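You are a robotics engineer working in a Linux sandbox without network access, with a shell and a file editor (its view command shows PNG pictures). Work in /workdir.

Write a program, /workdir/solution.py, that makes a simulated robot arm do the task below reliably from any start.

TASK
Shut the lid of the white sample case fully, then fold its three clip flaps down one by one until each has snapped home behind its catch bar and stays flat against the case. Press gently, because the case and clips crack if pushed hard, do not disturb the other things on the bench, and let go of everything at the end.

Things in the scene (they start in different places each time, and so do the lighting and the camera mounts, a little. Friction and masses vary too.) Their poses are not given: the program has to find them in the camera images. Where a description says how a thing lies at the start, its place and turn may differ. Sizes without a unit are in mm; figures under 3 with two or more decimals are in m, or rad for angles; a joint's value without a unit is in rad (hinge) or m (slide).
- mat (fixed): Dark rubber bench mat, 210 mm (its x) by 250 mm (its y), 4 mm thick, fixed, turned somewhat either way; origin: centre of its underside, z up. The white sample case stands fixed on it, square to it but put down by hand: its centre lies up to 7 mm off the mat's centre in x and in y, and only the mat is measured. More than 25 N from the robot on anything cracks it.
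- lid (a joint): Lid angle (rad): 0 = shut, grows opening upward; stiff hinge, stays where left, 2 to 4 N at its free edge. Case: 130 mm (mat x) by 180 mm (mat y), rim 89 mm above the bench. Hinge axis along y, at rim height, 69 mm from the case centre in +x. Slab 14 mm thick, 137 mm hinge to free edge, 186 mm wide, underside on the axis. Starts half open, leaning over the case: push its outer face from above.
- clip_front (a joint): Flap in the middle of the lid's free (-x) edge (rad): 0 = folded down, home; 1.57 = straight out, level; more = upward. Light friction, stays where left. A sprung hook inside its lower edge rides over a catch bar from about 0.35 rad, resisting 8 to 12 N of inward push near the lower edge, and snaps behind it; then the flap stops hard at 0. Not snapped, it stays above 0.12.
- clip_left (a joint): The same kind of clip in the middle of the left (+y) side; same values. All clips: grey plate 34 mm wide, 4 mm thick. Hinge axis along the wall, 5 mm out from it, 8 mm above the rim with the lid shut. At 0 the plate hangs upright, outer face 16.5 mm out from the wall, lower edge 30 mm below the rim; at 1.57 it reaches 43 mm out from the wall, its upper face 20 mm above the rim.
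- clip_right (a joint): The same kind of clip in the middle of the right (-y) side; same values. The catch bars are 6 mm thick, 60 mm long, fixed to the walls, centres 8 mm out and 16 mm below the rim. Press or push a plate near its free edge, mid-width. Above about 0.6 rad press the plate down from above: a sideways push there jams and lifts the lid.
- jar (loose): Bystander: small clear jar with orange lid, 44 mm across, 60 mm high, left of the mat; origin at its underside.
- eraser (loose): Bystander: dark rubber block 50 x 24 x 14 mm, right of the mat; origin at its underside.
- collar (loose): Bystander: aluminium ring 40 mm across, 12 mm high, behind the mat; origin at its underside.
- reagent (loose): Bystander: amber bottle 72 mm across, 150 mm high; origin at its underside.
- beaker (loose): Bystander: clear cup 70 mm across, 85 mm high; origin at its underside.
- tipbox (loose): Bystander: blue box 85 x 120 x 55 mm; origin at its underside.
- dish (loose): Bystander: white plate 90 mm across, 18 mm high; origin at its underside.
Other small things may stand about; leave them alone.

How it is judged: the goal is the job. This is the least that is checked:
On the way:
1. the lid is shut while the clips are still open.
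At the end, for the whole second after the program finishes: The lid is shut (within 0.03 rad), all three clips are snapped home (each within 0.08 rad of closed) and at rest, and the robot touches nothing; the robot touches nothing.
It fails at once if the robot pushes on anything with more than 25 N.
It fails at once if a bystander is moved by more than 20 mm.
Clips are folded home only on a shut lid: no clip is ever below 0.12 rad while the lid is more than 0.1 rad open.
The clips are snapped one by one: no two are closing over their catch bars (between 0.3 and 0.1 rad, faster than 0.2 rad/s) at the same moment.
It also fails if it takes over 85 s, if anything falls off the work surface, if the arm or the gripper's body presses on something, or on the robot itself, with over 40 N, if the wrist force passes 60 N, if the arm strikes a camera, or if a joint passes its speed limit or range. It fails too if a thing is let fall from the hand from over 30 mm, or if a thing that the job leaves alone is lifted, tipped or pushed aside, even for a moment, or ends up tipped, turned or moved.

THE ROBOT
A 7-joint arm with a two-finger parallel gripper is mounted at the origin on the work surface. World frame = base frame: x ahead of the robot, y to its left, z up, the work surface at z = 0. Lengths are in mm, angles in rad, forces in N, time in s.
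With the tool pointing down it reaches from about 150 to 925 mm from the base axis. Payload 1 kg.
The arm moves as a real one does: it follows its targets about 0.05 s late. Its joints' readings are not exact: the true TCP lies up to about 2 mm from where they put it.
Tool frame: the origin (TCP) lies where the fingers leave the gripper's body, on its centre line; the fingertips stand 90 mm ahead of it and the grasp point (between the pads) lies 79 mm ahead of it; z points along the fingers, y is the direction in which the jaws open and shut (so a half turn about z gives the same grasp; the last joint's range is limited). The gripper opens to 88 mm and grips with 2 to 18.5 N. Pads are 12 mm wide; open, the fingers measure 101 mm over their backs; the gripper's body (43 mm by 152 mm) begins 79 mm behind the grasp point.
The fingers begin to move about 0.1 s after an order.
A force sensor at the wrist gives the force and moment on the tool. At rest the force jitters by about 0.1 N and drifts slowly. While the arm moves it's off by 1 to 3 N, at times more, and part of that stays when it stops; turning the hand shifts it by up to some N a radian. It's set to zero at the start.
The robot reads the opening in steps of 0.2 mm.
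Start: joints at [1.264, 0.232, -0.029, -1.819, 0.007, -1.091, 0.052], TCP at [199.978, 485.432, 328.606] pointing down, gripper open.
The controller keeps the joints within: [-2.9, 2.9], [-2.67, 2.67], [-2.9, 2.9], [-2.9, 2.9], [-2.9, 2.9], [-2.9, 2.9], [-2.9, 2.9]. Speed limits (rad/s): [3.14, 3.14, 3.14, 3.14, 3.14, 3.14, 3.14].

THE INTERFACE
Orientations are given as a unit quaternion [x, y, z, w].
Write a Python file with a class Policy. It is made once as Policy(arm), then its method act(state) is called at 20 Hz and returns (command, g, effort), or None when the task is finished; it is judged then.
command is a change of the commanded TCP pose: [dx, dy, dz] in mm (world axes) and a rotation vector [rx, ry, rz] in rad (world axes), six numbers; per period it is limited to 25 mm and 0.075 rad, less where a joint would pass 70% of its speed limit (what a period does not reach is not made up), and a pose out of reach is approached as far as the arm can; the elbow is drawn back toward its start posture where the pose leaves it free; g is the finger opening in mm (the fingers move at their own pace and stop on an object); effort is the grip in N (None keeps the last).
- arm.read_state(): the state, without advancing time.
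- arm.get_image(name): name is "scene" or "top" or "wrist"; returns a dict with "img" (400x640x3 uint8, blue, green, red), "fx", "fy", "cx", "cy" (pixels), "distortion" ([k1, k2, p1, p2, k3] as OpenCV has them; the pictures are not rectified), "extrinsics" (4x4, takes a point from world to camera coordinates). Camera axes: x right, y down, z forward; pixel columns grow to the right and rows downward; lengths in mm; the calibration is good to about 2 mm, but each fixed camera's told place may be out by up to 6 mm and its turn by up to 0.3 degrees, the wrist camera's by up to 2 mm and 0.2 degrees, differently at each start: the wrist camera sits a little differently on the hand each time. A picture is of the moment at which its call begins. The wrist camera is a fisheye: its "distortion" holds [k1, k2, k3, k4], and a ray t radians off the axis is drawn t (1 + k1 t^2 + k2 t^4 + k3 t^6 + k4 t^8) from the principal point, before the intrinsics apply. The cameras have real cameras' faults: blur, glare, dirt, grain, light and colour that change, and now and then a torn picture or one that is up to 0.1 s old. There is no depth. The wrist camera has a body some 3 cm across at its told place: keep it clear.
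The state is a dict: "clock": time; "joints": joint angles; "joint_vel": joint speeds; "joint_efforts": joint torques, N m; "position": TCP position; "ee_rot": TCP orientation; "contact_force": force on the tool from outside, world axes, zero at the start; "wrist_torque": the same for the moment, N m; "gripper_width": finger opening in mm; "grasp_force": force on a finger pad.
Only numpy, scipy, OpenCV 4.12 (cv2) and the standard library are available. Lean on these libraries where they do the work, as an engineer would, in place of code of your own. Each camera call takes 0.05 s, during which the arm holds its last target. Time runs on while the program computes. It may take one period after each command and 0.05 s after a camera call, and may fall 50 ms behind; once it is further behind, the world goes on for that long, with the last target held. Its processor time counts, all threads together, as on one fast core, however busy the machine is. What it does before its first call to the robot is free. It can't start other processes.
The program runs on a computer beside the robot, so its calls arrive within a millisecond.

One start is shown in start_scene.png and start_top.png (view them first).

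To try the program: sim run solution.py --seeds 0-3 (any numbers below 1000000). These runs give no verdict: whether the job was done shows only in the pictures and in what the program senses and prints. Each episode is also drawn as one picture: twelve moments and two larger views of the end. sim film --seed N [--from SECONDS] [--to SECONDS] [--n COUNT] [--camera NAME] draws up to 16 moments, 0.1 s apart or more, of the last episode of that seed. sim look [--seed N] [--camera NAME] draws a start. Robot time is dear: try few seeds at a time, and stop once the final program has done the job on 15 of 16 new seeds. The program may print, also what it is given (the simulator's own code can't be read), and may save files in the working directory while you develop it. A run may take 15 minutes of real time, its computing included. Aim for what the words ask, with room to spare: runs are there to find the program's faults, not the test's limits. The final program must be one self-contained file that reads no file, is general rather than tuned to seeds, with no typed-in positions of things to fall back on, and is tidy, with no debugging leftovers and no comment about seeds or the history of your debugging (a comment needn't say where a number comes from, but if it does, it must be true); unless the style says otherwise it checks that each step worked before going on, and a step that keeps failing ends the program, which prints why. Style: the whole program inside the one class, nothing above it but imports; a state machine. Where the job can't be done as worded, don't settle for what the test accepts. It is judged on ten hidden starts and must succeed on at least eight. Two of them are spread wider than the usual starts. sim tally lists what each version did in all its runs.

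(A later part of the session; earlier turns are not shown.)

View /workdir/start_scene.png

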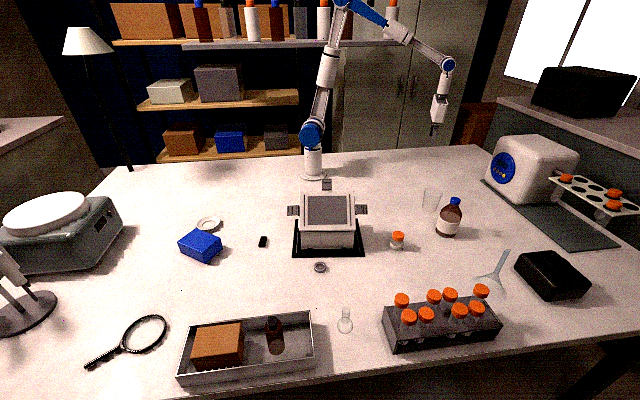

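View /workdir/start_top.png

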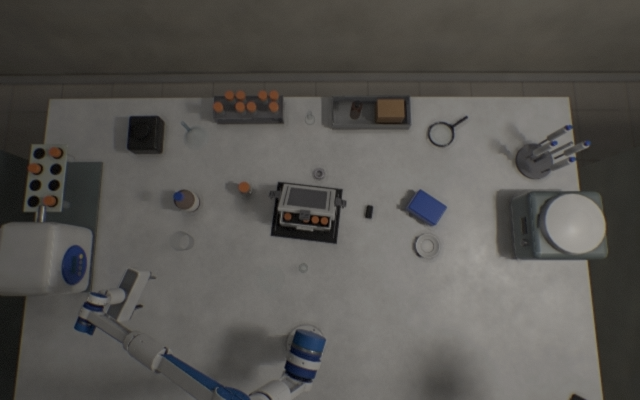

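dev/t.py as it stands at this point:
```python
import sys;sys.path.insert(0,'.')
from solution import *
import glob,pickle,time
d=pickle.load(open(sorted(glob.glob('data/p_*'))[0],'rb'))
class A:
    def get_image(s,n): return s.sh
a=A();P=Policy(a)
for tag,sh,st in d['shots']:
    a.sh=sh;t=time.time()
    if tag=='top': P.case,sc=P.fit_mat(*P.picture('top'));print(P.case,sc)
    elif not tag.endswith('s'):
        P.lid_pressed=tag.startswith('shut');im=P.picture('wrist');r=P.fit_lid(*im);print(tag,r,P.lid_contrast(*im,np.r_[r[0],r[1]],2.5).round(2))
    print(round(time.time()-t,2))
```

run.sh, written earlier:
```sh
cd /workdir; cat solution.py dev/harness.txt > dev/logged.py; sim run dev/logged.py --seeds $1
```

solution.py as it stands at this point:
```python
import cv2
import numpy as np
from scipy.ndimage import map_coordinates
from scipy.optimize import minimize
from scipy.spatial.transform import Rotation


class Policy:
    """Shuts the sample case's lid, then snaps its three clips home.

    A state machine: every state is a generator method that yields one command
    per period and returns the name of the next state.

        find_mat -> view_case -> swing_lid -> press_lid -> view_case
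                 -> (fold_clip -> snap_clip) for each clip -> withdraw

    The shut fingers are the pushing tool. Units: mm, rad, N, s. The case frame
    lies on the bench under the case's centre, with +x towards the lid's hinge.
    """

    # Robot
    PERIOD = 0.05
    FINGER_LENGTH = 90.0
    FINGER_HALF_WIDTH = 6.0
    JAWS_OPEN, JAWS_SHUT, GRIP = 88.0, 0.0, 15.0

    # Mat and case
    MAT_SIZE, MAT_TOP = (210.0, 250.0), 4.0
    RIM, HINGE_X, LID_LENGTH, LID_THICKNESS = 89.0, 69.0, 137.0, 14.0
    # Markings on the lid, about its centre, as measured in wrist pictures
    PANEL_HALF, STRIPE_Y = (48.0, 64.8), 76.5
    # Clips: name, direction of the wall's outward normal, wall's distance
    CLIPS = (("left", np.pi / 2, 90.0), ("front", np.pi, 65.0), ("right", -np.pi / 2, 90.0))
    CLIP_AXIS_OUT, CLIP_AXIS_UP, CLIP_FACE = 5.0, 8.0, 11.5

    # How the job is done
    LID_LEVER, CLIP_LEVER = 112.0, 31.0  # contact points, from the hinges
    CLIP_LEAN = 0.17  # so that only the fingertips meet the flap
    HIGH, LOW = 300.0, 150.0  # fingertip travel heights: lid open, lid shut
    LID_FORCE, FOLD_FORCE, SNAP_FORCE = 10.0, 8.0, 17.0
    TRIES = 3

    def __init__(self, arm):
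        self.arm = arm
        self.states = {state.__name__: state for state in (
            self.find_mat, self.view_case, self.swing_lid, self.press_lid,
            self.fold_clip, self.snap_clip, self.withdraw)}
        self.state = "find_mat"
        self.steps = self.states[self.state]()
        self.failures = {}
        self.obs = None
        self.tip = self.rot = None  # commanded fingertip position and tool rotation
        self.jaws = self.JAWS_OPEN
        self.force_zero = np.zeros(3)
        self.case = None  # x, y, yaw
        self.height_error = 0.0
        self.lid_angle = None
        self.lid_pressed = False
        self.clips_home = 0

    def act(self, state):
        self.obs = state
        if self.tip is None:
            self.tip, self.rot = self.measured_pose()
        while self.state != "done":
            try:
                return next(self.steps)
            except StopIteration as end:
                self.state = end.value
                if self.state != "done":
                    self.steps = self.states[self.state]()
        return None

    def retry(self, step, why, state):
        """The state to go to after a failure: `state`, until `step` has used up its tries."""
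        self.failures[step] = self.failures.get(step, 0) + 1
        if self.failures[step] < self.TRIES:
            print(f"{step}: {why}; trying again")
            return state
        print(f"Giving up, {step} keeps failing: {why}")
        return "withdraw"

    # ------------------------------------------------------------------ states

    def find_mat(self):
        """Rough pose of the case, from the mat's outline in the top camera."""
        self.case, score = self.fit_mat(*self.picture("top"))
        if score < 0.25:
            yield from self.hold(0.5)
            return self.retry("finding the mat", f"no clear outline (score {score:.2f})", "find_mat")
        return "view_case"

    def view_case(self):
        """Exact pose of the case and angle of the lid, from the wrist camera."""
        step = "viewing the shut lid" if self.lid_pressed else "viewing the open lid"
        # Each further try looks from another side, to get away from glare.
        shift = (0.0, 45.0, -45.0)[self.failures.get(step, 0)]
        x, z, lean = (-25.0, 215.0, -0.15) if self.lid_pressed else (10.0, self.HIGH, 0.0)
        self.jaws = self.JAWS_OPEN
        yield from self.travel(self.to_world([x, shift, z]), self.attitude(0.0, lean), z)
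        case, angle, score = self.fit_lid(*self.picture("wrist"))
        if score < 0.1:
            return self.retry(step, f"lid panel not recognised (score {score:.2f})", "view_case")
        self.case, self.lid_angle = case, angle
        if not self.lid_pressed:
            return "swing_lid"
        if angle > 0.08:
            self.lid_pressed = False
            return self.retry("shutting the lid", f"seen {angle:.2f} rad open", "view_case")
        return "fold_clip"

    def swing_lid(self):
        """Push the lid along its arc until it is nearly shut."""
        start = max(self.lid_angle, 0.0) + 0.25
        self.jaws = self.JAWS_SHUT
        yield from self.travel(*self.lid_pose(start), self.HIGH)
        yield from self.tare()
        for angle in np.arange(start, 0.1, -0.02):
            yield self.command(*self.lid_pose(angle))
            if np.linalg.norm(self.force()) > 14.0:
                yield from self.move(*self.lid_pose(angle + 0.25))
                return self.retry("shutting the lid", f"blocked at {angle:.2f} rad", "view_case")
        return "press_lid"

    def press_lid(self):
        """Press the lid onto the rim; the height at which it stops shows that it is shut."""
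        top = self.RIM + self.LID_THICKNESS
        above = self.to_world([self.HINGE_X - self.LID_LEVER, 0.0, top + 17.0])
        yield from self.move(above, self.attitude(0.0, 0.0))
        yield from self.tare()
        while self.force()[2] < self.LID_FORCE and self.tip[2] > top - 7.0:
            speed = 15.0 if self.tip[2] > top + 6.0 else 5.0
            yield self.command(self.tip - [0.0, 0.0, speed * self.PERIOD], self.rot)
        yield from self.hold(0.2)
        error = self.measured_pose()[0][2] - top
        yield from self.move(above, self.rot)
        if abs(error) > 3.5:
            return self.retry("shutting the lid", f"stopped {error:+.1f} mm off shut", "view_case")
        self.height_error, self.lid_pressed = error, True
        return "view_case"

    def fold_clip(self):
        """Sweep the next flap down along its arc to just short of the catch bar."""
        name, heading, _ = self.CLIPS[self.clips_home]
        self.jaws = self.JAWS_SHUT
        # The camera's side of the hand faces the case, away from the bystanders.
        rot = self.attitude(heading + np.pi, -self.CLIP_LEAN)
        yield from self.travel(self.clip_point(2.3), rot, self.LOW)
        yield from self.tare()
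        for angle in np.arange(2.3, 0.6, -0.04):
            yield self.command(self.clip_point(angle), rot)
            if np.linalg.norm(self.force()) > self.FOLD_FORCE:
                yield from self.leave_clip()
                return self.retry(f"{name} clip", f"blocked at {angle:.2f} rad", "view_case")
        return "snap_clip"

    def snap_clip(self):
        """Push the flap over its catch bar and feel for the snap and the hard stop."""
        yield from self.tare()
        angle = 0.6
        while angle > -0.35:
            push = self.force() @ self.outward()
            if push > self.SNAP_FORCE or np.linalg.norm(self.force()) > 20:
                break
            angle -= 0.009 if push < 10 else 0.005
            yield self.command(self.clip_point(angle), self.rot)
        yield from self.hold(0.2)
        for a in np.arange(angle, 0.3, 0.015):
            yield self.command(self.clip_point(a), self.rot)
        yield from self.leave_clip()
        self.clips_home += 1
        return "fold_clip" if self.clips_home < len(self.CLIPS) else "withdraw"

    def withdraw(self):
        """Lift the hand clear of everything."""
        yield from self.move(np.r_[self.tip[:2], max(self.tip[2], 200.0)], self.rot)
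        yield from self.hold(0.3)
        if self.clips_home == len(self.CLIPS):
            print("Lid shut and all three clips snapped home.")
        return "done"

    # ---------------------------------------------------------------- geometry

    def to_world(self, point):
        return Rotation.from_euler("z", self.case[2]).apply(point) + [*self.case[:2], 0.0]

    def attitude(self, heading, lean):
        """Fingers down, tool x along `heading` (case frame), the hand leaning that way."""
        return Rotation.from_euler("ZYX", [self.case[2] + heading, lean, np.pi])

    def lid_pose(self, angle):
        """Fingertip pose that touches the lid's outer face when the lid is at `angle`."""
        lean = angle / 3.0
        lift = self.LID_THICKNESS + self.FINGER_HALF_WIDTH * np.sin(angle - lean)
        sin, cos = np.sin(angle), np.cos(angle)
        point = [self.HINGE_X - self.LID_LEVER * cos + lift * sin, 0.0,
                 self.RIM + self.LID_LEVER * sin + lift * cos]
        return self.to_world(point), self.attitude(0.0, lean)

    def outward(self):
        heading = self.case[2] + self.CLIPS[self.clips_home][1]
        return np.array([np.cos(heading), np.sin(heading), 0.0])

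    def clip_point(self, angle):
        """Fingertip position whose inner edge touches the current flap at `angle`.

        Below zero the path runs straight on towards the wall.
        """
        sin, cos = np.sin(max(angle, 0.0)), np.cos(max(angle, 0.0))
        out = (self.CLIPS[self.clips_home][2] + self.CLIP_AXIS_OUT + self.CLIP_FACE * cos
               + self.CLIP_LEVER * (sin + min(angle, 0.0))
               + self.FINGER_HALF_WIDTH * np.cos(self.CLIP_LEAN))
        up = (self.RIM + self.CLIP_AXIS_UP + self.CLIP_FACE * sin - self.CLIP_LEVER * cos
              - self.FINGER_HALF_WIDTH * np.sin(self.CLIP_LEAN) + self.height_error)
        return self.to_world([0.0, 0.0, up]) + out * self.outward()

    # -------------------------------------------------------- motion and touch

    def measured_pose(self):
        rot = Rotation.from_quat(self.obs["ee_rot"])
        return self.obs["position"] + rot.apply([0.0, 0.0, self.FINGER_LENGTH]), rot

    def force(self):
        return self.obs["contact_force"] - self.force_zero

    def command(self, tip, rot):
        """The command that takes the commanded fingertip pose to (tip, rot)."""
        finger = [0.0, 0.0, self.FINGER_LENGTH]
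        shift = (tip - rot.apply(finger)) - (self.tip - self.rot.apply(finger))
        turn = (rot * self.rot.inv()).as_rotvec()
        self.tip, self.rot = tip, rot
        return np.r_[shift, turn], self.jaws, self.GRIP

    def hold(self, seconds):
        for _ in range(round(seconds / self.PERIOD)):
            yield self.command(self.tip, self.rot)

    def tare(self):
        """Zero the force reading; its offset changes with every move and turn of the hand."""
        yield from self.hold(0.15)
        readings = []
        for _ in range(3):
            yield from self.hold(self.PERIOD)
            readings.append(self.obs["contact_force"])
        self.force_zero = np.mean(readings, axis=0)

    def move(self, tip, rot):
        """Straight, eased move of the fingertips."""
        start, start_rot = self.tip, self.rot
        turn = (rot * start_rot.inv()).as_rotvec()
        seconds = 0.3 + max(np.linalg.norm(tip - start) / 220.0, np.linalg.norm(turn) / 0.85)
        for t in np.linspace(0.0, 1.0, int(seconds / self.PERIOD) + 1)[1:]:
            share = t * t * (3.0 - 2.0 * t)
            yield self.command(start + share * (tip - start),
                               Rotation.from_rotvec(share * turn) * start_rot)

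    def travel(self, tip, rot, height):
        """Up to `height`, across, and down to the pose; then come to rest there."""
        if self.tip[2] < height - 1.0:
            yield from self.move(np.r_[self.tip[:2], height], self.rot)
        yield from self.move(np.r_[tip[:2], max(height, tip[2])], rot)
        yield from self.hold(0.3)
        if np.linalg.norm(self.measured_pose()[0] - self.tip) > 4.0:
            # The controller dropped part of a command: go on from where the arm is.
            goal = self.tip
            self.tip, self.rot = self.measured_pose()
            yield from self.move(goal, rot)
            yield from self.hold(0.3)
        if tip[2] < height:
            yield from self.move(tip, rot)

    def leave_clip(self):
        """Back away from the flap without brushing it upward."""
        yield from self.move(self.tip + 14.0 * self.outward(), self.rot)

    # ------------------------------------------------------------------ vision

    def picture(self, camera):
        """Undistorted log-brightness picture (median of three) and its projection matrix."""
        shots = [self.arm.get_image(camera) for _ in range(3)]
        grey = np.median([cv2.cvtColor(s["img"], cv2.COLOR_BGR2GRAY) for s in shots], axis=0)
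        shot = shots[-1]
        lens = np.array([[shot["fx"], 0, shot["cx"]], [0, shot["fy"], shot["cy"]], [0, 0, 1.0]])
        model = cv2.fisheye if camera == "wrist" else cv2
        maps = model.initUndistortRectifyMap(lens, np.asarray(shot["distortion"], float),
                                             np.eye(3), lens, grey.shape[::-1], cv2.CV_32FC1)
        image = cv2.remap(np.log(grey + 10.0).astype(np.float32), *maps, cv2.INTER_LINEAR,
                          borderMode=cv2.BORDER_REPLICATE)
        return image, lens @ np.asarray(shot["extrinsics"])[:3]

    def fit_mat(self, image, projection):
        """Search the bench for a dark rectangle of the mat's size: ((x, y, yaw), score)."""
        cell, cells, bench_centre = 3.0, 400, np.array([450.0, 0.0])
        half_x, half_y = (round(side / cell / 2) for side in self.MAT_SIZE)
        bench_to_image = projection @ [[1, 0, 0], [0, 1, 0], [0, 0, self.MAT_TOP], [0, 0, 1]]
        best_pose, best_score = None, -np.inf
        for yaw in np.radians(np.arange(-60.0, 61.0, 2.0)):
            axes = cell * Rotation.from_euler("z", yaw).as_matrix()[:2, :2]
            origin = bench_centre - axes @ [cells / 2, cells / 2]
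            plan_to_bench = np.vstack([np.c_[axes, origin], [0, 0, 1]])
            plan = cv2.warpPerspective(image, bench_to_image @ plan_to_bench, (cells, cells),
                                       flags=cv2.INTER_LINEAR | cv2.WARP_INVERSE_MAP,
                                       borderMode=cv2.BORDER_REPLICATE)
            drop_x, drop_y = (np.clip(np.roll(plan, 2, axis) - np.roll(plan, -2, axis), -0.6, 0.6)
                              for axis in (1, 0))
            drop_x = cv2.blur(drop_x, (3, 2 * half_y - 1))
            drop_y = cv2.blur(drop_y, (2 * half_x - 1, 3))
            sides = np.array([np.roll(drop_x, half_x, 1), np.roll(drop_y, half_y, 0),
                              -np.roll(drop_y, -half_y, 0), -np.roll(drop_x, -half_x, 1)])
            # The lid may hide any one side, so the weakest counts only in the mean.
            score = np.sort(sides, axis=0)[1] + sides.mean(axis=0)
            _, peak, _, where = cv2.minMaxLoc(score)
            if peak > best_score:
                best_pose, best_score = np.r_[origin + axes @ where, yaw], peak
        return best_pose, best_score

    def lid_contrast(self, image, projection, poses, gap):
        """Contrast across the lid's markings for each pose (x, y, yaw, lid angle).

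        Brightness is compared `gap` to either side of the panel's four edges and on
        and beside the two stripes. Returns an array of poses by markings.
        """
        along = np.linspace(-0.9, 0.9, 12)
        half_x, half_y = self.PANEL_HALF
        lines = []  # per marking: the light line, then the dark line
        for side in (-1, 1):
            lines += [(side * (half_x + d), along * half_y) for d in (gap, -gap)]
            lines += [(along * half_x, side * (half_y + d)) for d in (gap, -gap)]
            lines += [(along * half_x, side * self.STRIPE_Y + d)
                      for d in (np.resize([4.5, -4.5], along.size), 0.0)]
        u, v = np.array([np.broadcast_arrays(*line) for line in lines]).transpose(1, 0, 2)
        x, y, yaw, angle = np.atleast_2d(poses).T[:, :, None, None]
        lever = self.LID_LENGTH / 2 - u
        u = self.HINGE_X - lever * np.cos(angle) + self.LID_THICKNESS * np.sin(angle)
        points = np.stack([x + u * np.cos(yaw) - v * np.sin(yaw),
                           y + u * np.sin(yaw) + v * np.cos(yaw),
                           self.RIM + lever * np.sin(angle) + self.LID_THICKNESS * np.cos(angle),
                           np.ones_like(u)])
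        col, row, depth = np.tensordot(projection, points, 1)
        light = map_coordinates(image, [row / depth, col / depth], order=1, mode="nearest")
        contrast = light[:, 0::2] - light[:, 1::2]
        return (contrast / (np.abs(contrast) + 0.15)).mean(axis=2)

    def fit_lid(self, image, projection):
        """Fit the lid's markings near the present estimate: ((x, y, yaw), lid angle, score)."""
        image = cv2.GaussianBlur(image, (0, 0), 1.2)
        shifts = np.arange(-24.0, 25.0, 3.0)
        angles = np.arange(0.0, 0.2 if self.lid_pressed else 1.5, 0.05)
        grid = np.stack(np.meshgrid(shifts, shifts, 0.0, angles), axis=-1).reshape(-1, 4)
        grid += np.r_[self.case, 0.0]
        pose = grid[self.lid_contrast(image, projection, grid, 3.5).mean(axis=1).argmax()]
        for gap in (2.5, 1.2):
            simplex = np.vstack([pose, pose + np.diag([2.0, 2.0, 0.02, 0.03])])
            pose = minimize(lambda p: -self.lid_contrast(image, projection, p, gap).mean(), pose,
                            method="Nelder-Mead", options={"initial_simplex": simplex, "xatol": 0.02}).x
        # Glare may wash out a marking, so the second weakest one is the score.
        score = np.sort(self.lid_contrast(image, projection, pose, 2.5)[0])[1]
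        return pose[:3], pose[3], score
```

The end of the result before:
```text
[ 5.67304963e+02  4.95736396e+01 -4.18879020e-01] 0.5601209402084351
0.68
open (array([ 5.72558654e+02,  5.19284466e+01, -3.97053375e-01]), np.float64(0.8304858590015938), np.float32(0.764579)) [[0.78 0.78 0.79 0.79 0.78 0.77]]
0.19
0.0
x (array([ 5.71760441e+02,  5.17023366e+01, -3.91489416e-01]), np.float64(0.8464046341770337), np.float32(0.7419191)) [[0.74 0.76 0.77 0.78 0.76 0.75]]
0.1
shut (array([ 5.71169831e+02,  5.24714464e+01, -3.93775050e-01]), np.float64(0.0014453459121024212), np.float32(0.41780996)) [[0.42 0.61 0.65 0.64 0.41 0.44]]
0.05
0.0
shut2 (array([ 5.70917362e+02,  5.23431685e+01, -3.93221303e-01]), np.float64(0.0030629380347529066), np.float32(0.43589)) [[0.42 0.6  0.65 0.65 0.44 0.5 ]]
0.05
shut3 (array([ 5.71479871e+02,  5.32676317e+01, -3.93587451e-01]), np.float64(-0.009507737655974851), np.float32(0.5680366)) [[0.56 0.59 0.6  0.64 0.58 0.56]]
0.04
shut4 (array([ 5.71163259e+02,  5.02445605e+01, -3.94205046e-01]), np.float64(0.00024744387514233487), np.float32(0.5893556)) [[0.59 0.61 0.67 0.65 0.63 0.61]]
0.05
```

```bash
cd /workdir; sh dev/run.sh 1; cat > dev/plot.py <<'E'
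import pickle,glob,numpy as np,cv2,sys
n=int(sys.argv[1]); rows=[]
for fn in sorted(glob.glob('data/r_*'))[-n:]:
    d=pickle.load(open(fn,'rb')); ims=[]
    for c,(hd,wall) in enumerate(((np.pi/2,90),(np.pi,65),(-np.pi/2,90))):
        im=np.full((240,500,3),255,np.uint8)
        px=lambda u,f:(int((34-u)*20),int(210-f*10))
        for f in range(0,21,5): cv2.line(im,px(34,f),px(9,f),(210,210,210))
        for u in range(10,35,5): cv2.line(im,px(u,-3),px(u,21),(210,210,210));cv2.putText(im,str(u),px(u,-2.5),0,.4,(0,0,0))
        cv2.line(im,px(16.5,-3),px(16.5,21),(0,200,0)); prev=None
        for r in d['log']:
            if r['clip']==c and r['state'] in('snap_clip','check_clip'):
                h=r['case'][2]+hd;o=np.array([np.cos(h),np.sin(h),0]);u=(r['m'][:2]-r['case'][:2])@o[:2]-wall-5.9;uc=(r['tip'][:2]-r['case'][:2])@o[:2]-wall-5.9
                p=(px(u,r['f']@o),px(u,r['f'][2]))
                if len(sys.argv)>2 and c==int(sys.argv[2]): print('%.2f cmd %.2f u %.2f h %.2f  F %.1f Fz %.1f'%(r['st']['clock'],uc,u,r['m'][2]-89-r['he']+1,r['f']@o,r['f'][2]))
                if prev: cv2.line(im,prev[1],p[1],(255,150,100));cv2.line(im,prev[0],p[0],(0,0,255));cv2.circle(im,p[0],1,(0,0,0),-1)
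                prev=p
        ims.append(im)
    rows.append(np.hstack(ims))
cv2.imwrite('z.png',np.vstack(rows))
E
python3 dev/plot.py 1 1
```

View /workdir/z.png

```text
seed 1: ran (57.76 s, 0.86 s of it while the program computed)
  peaks (forces smoothed over 0.04 s; joint_speed as a share of its limit): {'wrist_N': 21.34, 'joint_speed': 0.45}
  printed:
    mat [5.75946e+02 1.60086e+02 1.40000e-01] 0.89
    lid [5.80737e+02 1.53103e+02 1.33000e-01] [0.605 0.726] [0.78 0.78 0.77 0.7  0.79 0.71]
    lid [5.79217e+02 1.53390e+02 1.34000e-01] [0.019 0.75 ] [0.76 0.77 0.77 0.78 0.77 0.74]
    Lid shut and all three clips snapped home.
    height err 0.37
seed 1 drawn, picture: /workdir/pics/film_4_1.png
1 run
33.31 cmd 32.39 u 34.16 h -9.90  F 0.2 Fz 0.7
33.36 cmd 32.39 u 33.55 h -10.86  F 0.4 Fz 0.2
33.41 cmd 32.39 u 33.33 h -11.10  F 0.5 Fz 0.2
33.46 cmd 32.39 u 33.25 h -10.99  F 0.6 Fz 0.2
33.51 cmd 32.39 u 33.14 h -10.86  F 0.7 Fz 0.2
33.56 cmd 32.39 u 33.03 h -10.73  F 0.9 Fz 0.1
33.61 cmd 31.84 u 32.90 h -10.59  F 0.1 Fz 0.0
33.66 cmd 31.66 u 32.61 h -10.50  F -0.0 Fz 0.0
33.71 cmd 31.48 u 32.10 h -10.83  F -0.4 Fz -0.2
33.76 cmd 31.30 u 31.81 h -11.22  F -0.2 Fz -0.3
33.81 cmd 31.12 u 31.60 h -11.51  F -0.3 Fz -0.3
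33.86 cmd 30.94 u 31.40 h -11.75  F -0.2 Fz -0.3
33.91 cmd 30.75 u 31.22 h -12.00  F 0.1 Fz -0.2
33.96 cmd 30.57 u 30.97 h -12.21  F -0.2 Fz -0.2
34.01 cmd 30.38 u 30.72 h -12.42  F -0.3 Fz -0.3
34.06 cmd 30.18 u 30.51 h -12.64  F -0.4 Fz -0.1
34.11 cmd 29.99 u 30.32 h -12.88  F -0.2 Fz -0.3
34.16 cmd 29.79 u 30.13 h -13.12  F -0.2 Fz -0.2
34.21 cmd 29.60 u 29.93 h -13.35  F -0.1 Fz -0.0
34.26 cmd 29.40 u 29.74 h -13.58  F -0.2 Fz 0.1
34.31 cmd 29.19 u 29.54 h -13.80  F 0.0 Fz -0.0
34.36 cmd 28.99 u 29.34 h -14.02  F -0.1 Fz 0.1
34.41 cmd 28.78 u 29.14 h -14.24  F 0.2 Fz -0.1
34.46 cmd 28.58 u 28.93 h -14.46  F 0.0 Fz 0.1
34.51 cmd 28.37 u 28.74 h -14.68  F -0.1 Fz -0.0
34.56 cmd 28.15 u 28.53 h -14.90  F -0.1 Fz 0.1
34.61 cmd 27.94 u 28.32 h -15.11  F 0.1 Fz 0.2
34.66 cmd 27.73 u 28.10 h -15.32  F -0.2 Fz 0.2
34.71 cmd 27.51 u 27.83 h -15.49  F 0.1 Fz -0.1
34.76 cmd 27.29 u 27.59 h -15.68  F 0.1 Fz -0.2
34.81 cmd 27.07 u 27.38 h -15.89  F -0.2 Fz -0.2
34.86 cmd 26.85 u 27.17 h -16.10  F -0.3 Fz -0.2
34.91 cmd 26.62 u 26.95 h -16.30  F -0.3 Fz -0.1
34.96 cmd 26.40 u 26.73 h -16.49  F -0.2 Fz -0.0
35.01 cmd 26.17 u 26.51 h -16.70  F 0.0 Fz 0.1
35.06 cmd 25.94 u 26.29 h -16.89  F -0.3 Fz -0.2
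35.11 cmd 25.71 u 26.11 h -17.09  F 0.1 Fz 0.3
35.16 cmd 25.47 u 25.96 h -17.28  F 0.5 Fz 0.9
35.21 cmd 25.24 u 25.81 h -17.45  F 0.9 Fz 1.4
35.26 cmd 25.00 u 25.65 h -17.62  F 1.2 Fz 1.8
35.31 cmd 24.77 u 25.48 h -17.78  F 1.5 Fz 2.3
35.36 cmd 24.53 u 25.29 h -17.95  F 2.0 Fz 2.6
35.41 cmd 24.29 u 25.10 h -18.13  F 2.1 Fz 3.0
35.46 cmd 24.04 u 24.89 h -18.31  F 2.6 Fz 3.5
35.51 cmd 23.80 u 24.66 h -18.50  F 2.8 Fz 3.7
35.56 cmd 23.55 u 24.43 h -18.69  F 2.9 Fz 3.7
35.61 cmd 23.31 u 24.18 h -18.88  F 3.1 Fz 3.7
35.66 cmd 23.06 u 23.92 h -19.08  F 3.2 Fz 3.7
35.71 cmd 22.81 u 23.66 h -19.28  F 3.1 Fz 3.9
35.76 cmd 22.56 u 23.39 h -19.48  F 3.1 Fz 3.6
35.81 cmd 22.30 u 23.11 h -19.67  F 3.0 Fz 3.6
35.86 cmd 22.05 u 22.81 h -19.86  F 2.9 Fz 3.1
35.91 cmd 21.79 u 22.52 h -20.05  F 2.9 Fz 2.9
35.96 cmd 21.54 u 22.21 h -20.23  F 2.6 Fz 2.7
36.01 cmd 21.28 u 21.91 h -20.40  F 2.6 Fz 1.8
36.06 cmd 21.02 u 21.60 h -20.58  F 2.0 Fz 1.4
36.11 cmd 20.76 u 21.29 h -20.74  F 2.0 Fz 0.6
36.16 cmd 20.49 u 20.97 h -20.89  F 1.6 Fz 0.1
36.21 cmd 20.23 u 20.64 h -21.03  F 1.2 Fz -0.5
36.26 cmd 19.97 u 20.30 h -21.16  F 0.9 Fz -0.8
36.31 cmd 19.70 u 19.32 h -21.01  F -0.8 Fz -0.1
36.36 cmd 19.43 u 18.11 h -20.56  F -1.1 Fz 0.3
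36.41 cmd 19.16 u 17.52 h -20.42  F -1.1 Fz 0.2
36.46 cmd 18.89 u 17.43 h -20.58  F -0.9 Fz 0.3
36.51 cmd 18.62 u 17.52 h -20.87  F -0.8 Fz -0.2
36.56 cmd 18.35 u 17.61 h -21.16  F -0.9 Fz -0.3
36.61 cmd 18.08 u 17.64 h -21.42  F -0.8 Fz -0.0
36.66 cmd 17.80 u 17.57 h -21.63  F -0.8 Fz -0.0
36.71 cmd 17.53 u 17.44 h -21.81  F -1.0 Fz 0.1
36.76 cmd 17.25 u 17.28 h -21.98  F -0.9 Fz 0.0
36.81 cmd 16.98 u 17.09 h -22.13  F -0.9 Fz -0.1
36.86 cmd 16.70 u 16.88 h -22.27  F -0.8 Fz -0.1
36.91 cmd 16.42 u 16.67 h -22.40  F -0.7 Fz 0.3
36.96 cmd 16.14 u 16.43 h -22.52  F -0.9 Fz 0.4
37.01 cmd 15.86 u 16.20 h -22.61  F -0.8 Fz 0.4
37.06 cmd 15.58 u 15.94 h -22.63  F -0.7 Fz 0.3
37.11 cmd 15.30 u 15.84 h -22.68  F -0.3 Fz 0.6
37.16 cmd 15.03 u 15.78 h -22.73  F 0.3 Fz 1.3
37.21 cmd 14.75 u 15.72 h -22.76  F 0.7 Fz 1.8
37.26 cmd 14.47 u 15.67 h -22.79  F 1.6 Fz 2.5
37.31 cmd 14.19 u 15.62 h -22.82  F 2.1 Fz 3.2
37.36 cmd 13.91 u 15.56 h -22.86  F 3.1 Fz 4.2
37.41 cmd 13.63 u 15.49 h -22.89  F 3.9 Fz 5.1
37.46 cmd 13.35 u 15.44 h -22.93  F 4.8 Fz 6.1
37.51 cmd 13.07 u 15.40 h -22.96  F 5.5 Fz 6.9
37.56 cmd 12.79 u 15.37 h -22.99  F 6.1 Fz 7.5
37.61 cmd 12.51 u 15.34 h -23.01  F 6.6 Fz 8.1
37.66 cmd 12.24 u 15.30 h -23.03  F 7.3 Fz 8.7
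37.71 cmd 11.96 u 15.27 h -23.05  F 7.9 Fz 9.3
37.76 cmd 11.68 u 15.25 h -23.08  F 8.2 Fz 9.9
37.81 cmd 11.40 u 15.21 h -23.10  F 8.8 Fz 10.8
37.86 cmd 11.12 u 15.18 h -23.12  F 9.5 Fz 11.3
37.91 cmd 10.84 u 15.16 h -23.14  F 9.9 Fz 12.1
37.96 cmd 10.69 u 15.13 h -23.16  F 10.6 Fz 12.7
38.01 cmd 10.53 u 15.10 h -23.18  F 11.0 Fz 13.2
38.06 cmd 10.38 u 15.09 h -23.19  F 11.3 Fz 13.5
38.11 cmd 10.22 u 15.08 h -23.19  F 11.6 Fz 13.8
38.16 cmd 10.07 u 15.06 h -23.20  F 11.9 Fz 14.2
38.21 cmd 9.91 u 15.05 h -23.22  F 12.1 Fz 14.6
38.26 cmd 9.76 u 15.03 h -23.23  F 12.3 Fz 14.9
38.31 cmd 9.60 u 15.01 h -23.24  F 12.6 Fz 15.3
38.36 cmd 9.60 u 15.00 h -23.25  F 12.9 Fz 15.7
38.41 cmd 9.60 u 14.99 h -23.26  F 13.1 Fz 15.9
38.46 cmd 9.60 u 14.99 h -23.25  F 13.0 Fz 15.8
38.51 cmd 9.60 u 15.00 h -23.25  F 12.9 Fz 15.5
38.56 cmd 9.60 u 14.99 h -23.25  F 13.0 Fz 15.6
38.61 cmd 10.07 u 14.99 h -23.25  F 12.9 Fz 15.6
38.66 cmd 10.53 u 15.00 h -23.24  F 12.8 Fz 15.4
38.71 cmd 11.00 u 15.02 h -23.23  F 12.4 Fz 14.7
38.76 cmd 11.46 u 15.03 h -23.22  F 12.0 Fz 14.4
38.81 cmd 11.93 u 15.04 h -23.23  F 11.7 Fz 14.4
38.86 cmd 12.39 u 15.11 h -23.37  F 10.5 Fz 11.6
38.91 cmd 12.86 u 15.14 h -23.45  F 9.7 Fz 12.4
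38.96 cmd 13.32 u 15.21 h -23.57  F 8.3 Fz 10.2
39.01 cmd 13.79 u 15.24 h -23.56  F 7.9 Fz 9.9
39.06 cmd 14.25 u 15.29 h -23.52  F 6.9 Fz 8.6
39.11 cmd 14.72 u 15.35 h -23.49  F 5.9 Fz 7.7
39.16 cmd 15.18 u 15.40 h -23.45  F 5.1 Fz 6.7
39.21 cmd 15.65 u 15.45 h -23.41  F 4.2 Fz 5.6
39.26 cmd 16.11 u 15.51 h -23.38  F 3.3 Fz 4.7
39.31 cmd 16.58 u 15.56 h -23.33  F 2.6 Fz 3.6
39.36 cmd 17.04 u 15.65 h -23.26  F 1.5 Fz 2.1
39.41 cmd 17.50 u 15.77 h -23.14  F 0.3 Fz 0.4
39.46 cmd 17.96 u 15.89 h -22.87  F -0.7 Fz -0.1
39.51 cmd 18.41 u 16.02 h -22.41  F -0.9 Fz 0.2
39.56 cmd 18.86 u 16.38 h -21.99  F -0.9 Fz 0.3
39.61 cmd 19.31 u 16.98 h -21.69  F -1.4 Fz 0.2
39.66 cmd 19.76 u 17.65 h -21.47  F -1.0 Fz 0.0
39.71 cmd 20.20 u 18.30 h -21.26  F -0.8 Fz 0.1
39.76 cmd 20.64 u 18.99 h -21.06  F -1.0 Fz 0.2
39.81 cmd 21.07 u 19.61 h -20.85  F -1.1 Fz 0.0
39.86 cmd 21.51 u 20.18 h -20.64  F -0.4 Fz 0.1
39.91 cmd 21.93 u 20.71 h -20.41  F -0.8 Fz -0.0
39.96 cmd 22.36 u 21.22 h -20.18  F -0.8 Fz 0.0
40.01 cmd 22.78 u 21.71 h -19.94  F -0.8 Fz -0.3
40.06 cmd 23.20 u 22.18 h -19.69  F -0.9 Fz -0.0
40.11 cmd 23.61 u 22.64 h -19.43  F -0.8 Fz -0.1
40.16 cmd 24.02 u 23.08 h -19.17  F -1.0 Fz 0.3
40.21 cmd 24.42 u 23.52 h -18.90  F -0.7 Fz 0.3
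40.26 cmd 24.82 u 23.95 h -18.62  F -0.7 Fz 0.3
40.31 cmd 25.59 u 24.36 h -18.34  F -0.9 Fz -0.0
40.36 cmd 27.59 u 24.79 h -18.08  F -0.7 Fz 0.0
40.41 cmd 30.33 u 25.77 h -18.02  F -1.2 Fz 0.4
40.46 cmd 33.31 u 27.68 h -18.09  F -1.2 Fz 0.3
40.51 cmd 36.04 u 30.56 h -18.19  F -1.2 Fz -0.3
40.56 cmd 38.04 u 33.84 h -18.26  F -0.9 Fz -0.0
40.61 cmd 38.82 u 36.78 h -18.25  F -1.0 Fz 0.1
```

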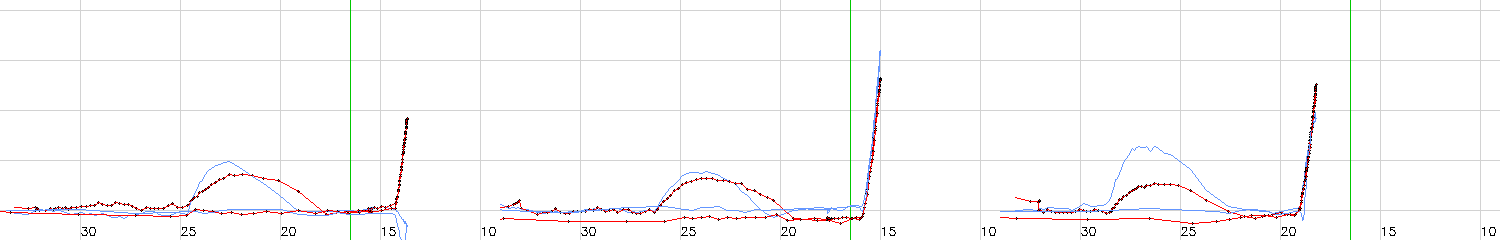

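View /workdir/pics/film_4_1.png

```bash
cd /workdir; cat > dev/t.py <<'E'
import pickle,glob,numpy as np,cv2
d=pickle.load(open(sorted(glob.glob('data/s_*'))[0],'rb'))
def ray(sh,u,v,z=None,x=None):
    E=np.linalg.inv(sh['extrinsics']);r=E[:3,:3]@[(u-sh['cx'])/sh['fx'],(v-sh['cy'])/sh['fy'],1];o=E[:3,3]
    return (o+r*((z-o[2])/r[2] if x is None else (x-o[0])/r[0])).round()
s=d['scene'][0];b=ray(s,276,188,0);print(b,ray(s,274,138,x=b[0]))
t=d['top'][0]
for i,(u,v) in {4:(338,325),5:(330,322),6:(340,327),8:(343,324),9:(337,319),10:(329,312)}.items(): print(i,ray(t,140+u/1.6,80+v/1.6,0))
d=pickle.load(open(sorted(glob.glob('data/r_*'))[-1],'rb'));p=None
for r in d['log']:
    if r['state']!=p: p=r['state'];print(round(r['st']['clock'],1),p,r['st']['joints'].round(2))
E
python3 dev/t.py
```

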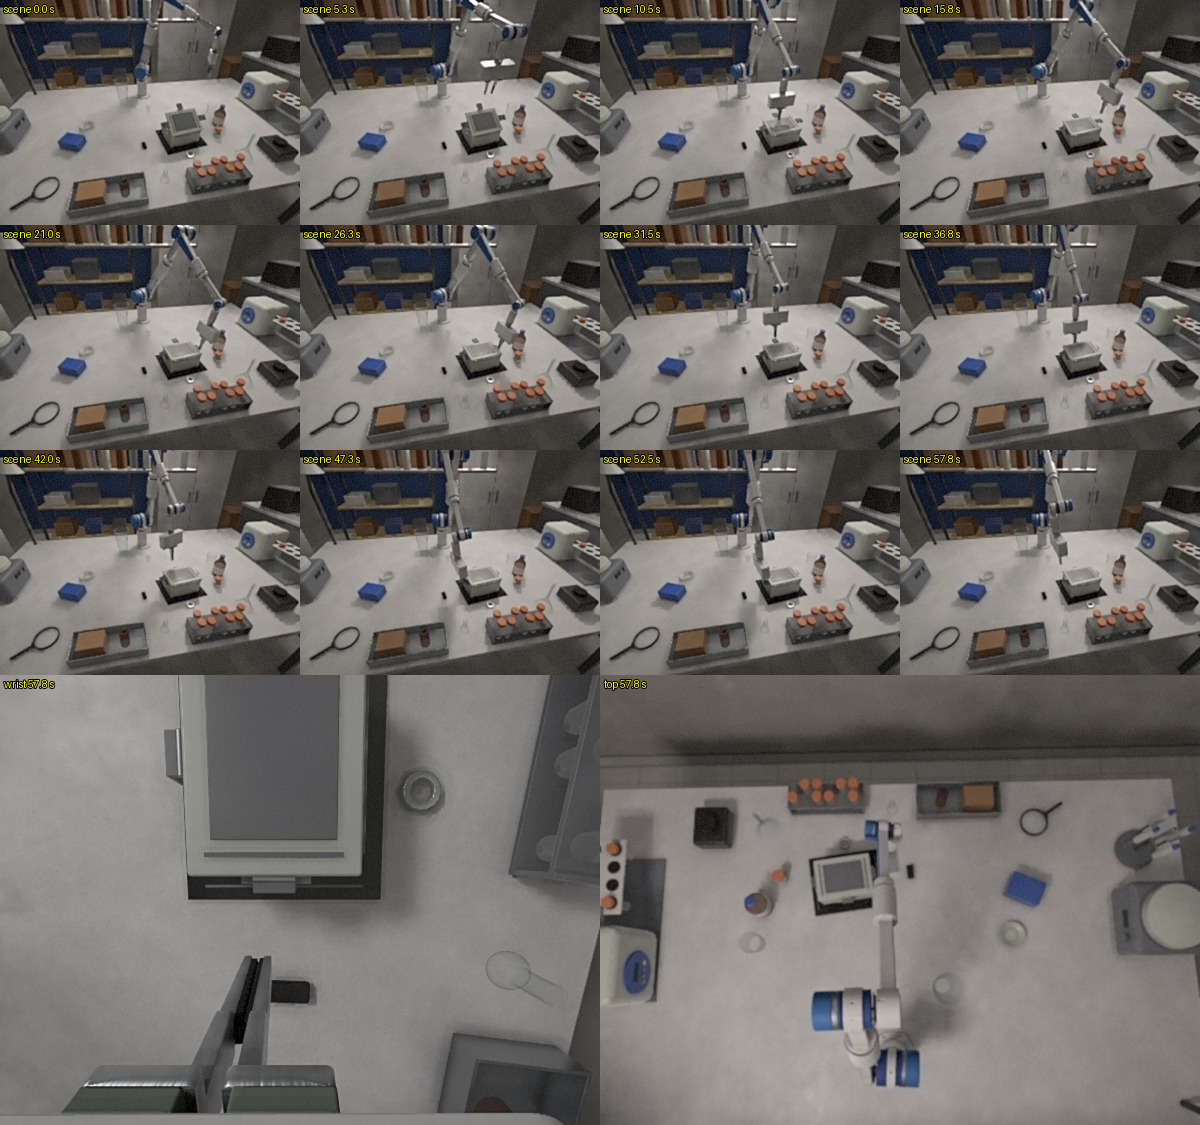

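```text
[ 162. -160.    0.] [ 162. -149.  235.]
4 [ 199. -168.    0.]
5 [ 206. -150.    0.]
6 [ 194. -172.    0.]
8 [ 201. -179.    0.]
9 [ 213. -166.    0.]
10 [ 229. -148.    0.]
0.0 view_case [ 1.26  0.23 -0.03 -1.82  0.01 -1.09  0.05]
4.5 swing_lid [ 0.47  0.36 -0.21 -1.51  0.08 -1.27  0.12]
8.8 press_lid [ 0.34  0.45 -0.03 -1.83  0.03 -0.91  0.16]
12.2 view_case [ 0.34  0.42 -0.02 -1.87  0.01 -0.86  0.18]
13.7 fold_clip [ 0.36  0.27 -0.04 -1.83 -0.03 -0.89  0.21]
19.1 snap_clip [ 0.65  0.62 -0.1  -1.67 -0.12 -0.93  2.08]
27.4 fold_clip [ 0.62  0.62 -0.05 -1.68 -0.16 -0.92  2.12]
33.3 snap_clip [ 0.4   0.33 -0.03 -2.16 -0.06 -0.49  0.29]
40.7 fold_clip [ 0.46  0.35 -0.1  -2.16 -0.01 -0.47  0.25]
46.6 snap_clip [-0.07  0.53  0.12 -1.79  0.15 -0.85 -1.78]
55.3 withdraw [-0.06  0.54  0.09 -1.78  0.16 -0.84 -1.8 ]
56.5 done [-0.06  0.39  0.08 -1.68  0.15 -1.09 -1.76]
```

```bash
cd /workdir; cat > dev/edit.py <<'E'
s=open('solution.py').read()
def rep(a,b):
    global s
    assert s.count(a)==1,a
    s=s.replace(a,b)
def between(a,b,new):
    global s
    i=s.index(a);j=s.index(b,i);s=s[:i]+new+s[j:]
rep('''    LID_FORCE, FOLD_FORCE, SNAP_FORCE = 10.0, 8.0, 17.0
''','''    CLIP_RAISED, CLIP_NEAR_BAR = 2.3, 0.7  # flap angles at which the sweep begins and ends
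    SWING_LIMIT, FOLD_LIMIT = 14.0, 8.0  # more force than this means something is in the way
    LID_PRESS = 9.0
    SNAP_LIMIT, SEAT_PRESS = 17.0, 5.0  # before and after the snap is felt
''')
rep('''        yield from self.travel(self.to_world([x, shift, z]), self.attitude(0.0, lean), z)
''','''        if not (yield from self.travel(self.to_world([x, shift, z]), self.attitude(0.0, lean), z)):
            return self.retry(step, "viewpoint not reached", "view_case")
''')
rep('''        yield from self.travel(*self.lid_pose(start), self.HIGH)
''','''        if not (yield from self.travel(*self.lid_pose(start), self.HIGH)):
            return self.retry("shutting the lid", "lid not reached", "swing_lid")
''')
rep("> 14.0:","> self.SWING_LIMIT:")
rep("self.LID_FORCE","self.LID_PRESS")
between("        yield from self.travel(self.clip_point(2.3)","    def withdraw",'''        if not (yield from self.travel(self.clip_point(self.CLIP_RAISED), rot, self.LOW)):
            return self.retry(f"{name} clip", "flap not reached", "fold_clip")
        yield from self.tare()
        for angle in np.linspace(self.CLIP_RAISED, self.CLIP_NEAR_BAR, 40):
            yield self.command(self.clip_point(angle), rot)
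            if np.linalg.norm(self.force()) > self.FOLD_LIMIT:
                yield from self.leave_clip()
                return self.retry(f"{name} clip", f"blocked at {angle:.2f} rad", "view_case")
        return "snap_clip"

    def snap_clip(self):
        """Push the flap over its catch bar and on to its hard stop.

        The force rises as the hook rides over the bar, falls away as it snaps
        behind it, and rises again at the stop, some millimetres further in.
        """
        name = self.CLIPS[self.clips_home][0]
        yield from self.tare()
        peak, peak_gap, snapped, stopped = 0.0, 0.0, False, False
        for angle in np.arange(self.CLIP_NEAR_BAR, -0.45, -0.01):
            yield self.command(self.clip_point(angle), self.rot)
            force, gap = np.linalg.norm(self.force()), self.clip_gap()
            if not snapped and force > peak:
                peak, peak_gap = force, gap
            snapped = snapped or (peak > 2.5 and force < 0.5 * peak and gap < peak_gap - 2.5)
            stopped = force > (self.SEAT_PRESS if snapped else self.SNAP_LIMIT)
            if stopped:
                break
        yield from self.leave_clip()
        # With no snap felt, a flap that stands the full push at its home position is
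        # home already: the hook would have given way.
        if not stopped or abs(gap) > (5.5 if snapped else 3.5):
            why = f"stopped {gap:+.1f} mm from home" if stopped else "no stop felt"
            return self.retry(f"{name} clip", why, "view_case")
        self.case[:2] += gap * self.outward()[:2]
        self.clips_home += 1
        return "fold_clip" if self.clips_home < len(self.CLIPS) else "withdraw"

''')
between("        sin, cos = np.sin(max(angle, 0.0))","    # -------------------------------------------------------- motion",'''        sin, cos = np.sin(max(angle, 0.0)), np.cos(max(angle, 0.0))
        lever = self.CLIP_LEVER - 2.0 * sin  # a little further from the edge while it is level
        out = (self.CLIPS[self.clips_home][2] + self.CLIP_AXIS_OUT + self.CLIP_FACE * cos
               + lever * (sin + min(angle, 0.0)) + self.FINGER_HALF_WIDTH * np.cos(self.CLIP_LEAN))
        up = (self.RIM + self.CLIP_AXIS_UP + self.CLIP_FACE * sin - lever * cos
              - self.FINGER_HALF_WIDTH * np.sin(self.CLIP_LEAN) + self.height_error)
        return self.to_world([0.0, 0.0, up]) + out * self.outward()

    def clip_gap(self):
        """How far the fingertips are outside the current flap's home position."""
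        return (self.measured_pose()[0] - self.clip_point(0.0)) @ self.outward()

''')
between("    def travel(","    # ------------------------------------------------------------------ vision",'''    def travel(self, tip, rot, height):
        """Up to `height`, across, and down to the pose. Returns whether the arm got there."""
        if self.tip[2] < height - 1.0:
            yield from self.move(np.r_[self.tip[:2], height], self.rot)
        yield from self.move(np.r_[tip[:2], max(height, tip[2])], rot)
        yield from self.hold(0.3)
        at, at_rot = self.measured_pose()
        if np.linalg.norm(at - self.tip) > 4.0 or (at_rot * rot.inv()).magnitude() > 0.05:
            self.tip, self.rot = at, at_rot
            return False
        if tip[2] < height:
            yield from self.move(tip, rot)
        return True

    def leave_clip(self):
        """Back away from the flap, so that lifting the hand does not brush it upward."""
        yield from self.move(self.tip + (12.0 + max(self.lag(), 0.0)) * self.outward(), self.rot)

'''.replace("(12.0 + max(self.lag(), 0.0))","13.0"))
rep("np.arange(0.0, 0.2 if self.lid_pressed else 1.5, 0.05)","np.arange(0.0, 1.55, 0.05)")
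open('solution.py','w').write(s)
E
python3 dev/edit.py; sed -i 's/case=s.case,/case=None if s.case is None else s.case.copy(),/' dev/harness.txt; sh dev/run.sh 2-5; python3 dev/plot.py 4
```

View /workdir/z.png

```text
seed 2: ran (47.67 s, 0.92 s of it while the program computed)
  peaks (forces smoothed over 0.04 s; joint_speed as a share of its limit): {'wrist_N': 12.04, 'joint_speed': 0.54}
  printed:
    mat [ 5.3245e+02 -3.0249e+01 -4.8900e-01] 0.94
    lid [ 5.28754e+02 -2.94180e+01 -5.04000e-01] [0.834 0.719] [0.78 0.73 0.73 0.81 0.79 0.71]
    lid [ 5.27237e+02 -2.81600e+01 -5.04000e-01] [0.001 0.751] [0.78 0.77 0.77 0.79 0.76 0.68]
    Lid shut and all three clips snapped home.
    height err 0.28
seed 3: ran (47.72 s, 0.97 s of it while the program computed)
  peaks (forces smoothed over 0.04 s; joint_speed as a share of its limit): {'wrist_N': 12.47, 'joint_speed': 0.49}
  printed:
    mat [ 5.29343e+02 -5.37930e+01 -2.44000e-01] 1.07
    lid [ 5.23253e+02 -4.98440e+01 -2.35000e-01] [0.724 0.776] [0.78 0.79 0.79 0.8  0.79 0.78]
    lid [ 5.21712e+02 -4.93470e+01 -2.34000e-01] [0.022 0.764] [0.77 0.77 0.78 0.77 0.77 0.73]
    Lid shut and all three clips snapped home.
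    height err 0.26
seed 4: ran (47.58 s, 0.93 s of it while the program computed)
  peaks (forces smoothed over 0.04 s; joint_speed as a share of its limit): {'wrist_N': 11.54, 'joint_speed': 0.44}
  printed:
    mat [5.41110e+02 1.05243e+02 2.09000e-01] 0.98
    lid [5.49564e+02 1.00941e+02 2.13000e-01] [0.834 0.817] [0.83 0.84 0.84 0.84 0.84 0.83]
    lid [5.48658e+02 1.01012e+02 2.11000e-01] [-0.004  0.794] [0.81 0.79 0.79 0.8  0.81 0.81]
    Lid shut and all three clips snapped home.
    height err 0.33
seed 5: ran (47.71 s, 0.81 s of it while the program computed)
  peaks (forces smoothed over 0.04 s; joint_speed as a share of its limit): {'wrist_N': 10.31, 'joint_speed': 0.5}
  printed:
    mat [ 6.01753e+02  6.60830e+01 -3.49000e-01] 1.08
    lid [ 5.98393e+02  6.70690e+01 -3.57000e-01] [1.004 0.8  ] [0.84 0.84 0.83 0.85 0.83 0.82]
    lid [ 5.9739e+02  6.7904e+01 -3.5600e-01] [0.005 0.788] [0.79 0.81 0.81 0.81 0.79 0.77]
    Lid shut and all three clips snapped home.
    height err 0.43
seed 2 drawn, picture: /workdir/pics/film_8_2.png
seed 3 drawn, picture: /workdir/pics/film_8_3.png
seed 4 drawn, picture: /workdir/pics/film_8_4.png
seed 5 drawn, picture: /workdir/pics/film_8_5.png
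4 run
```

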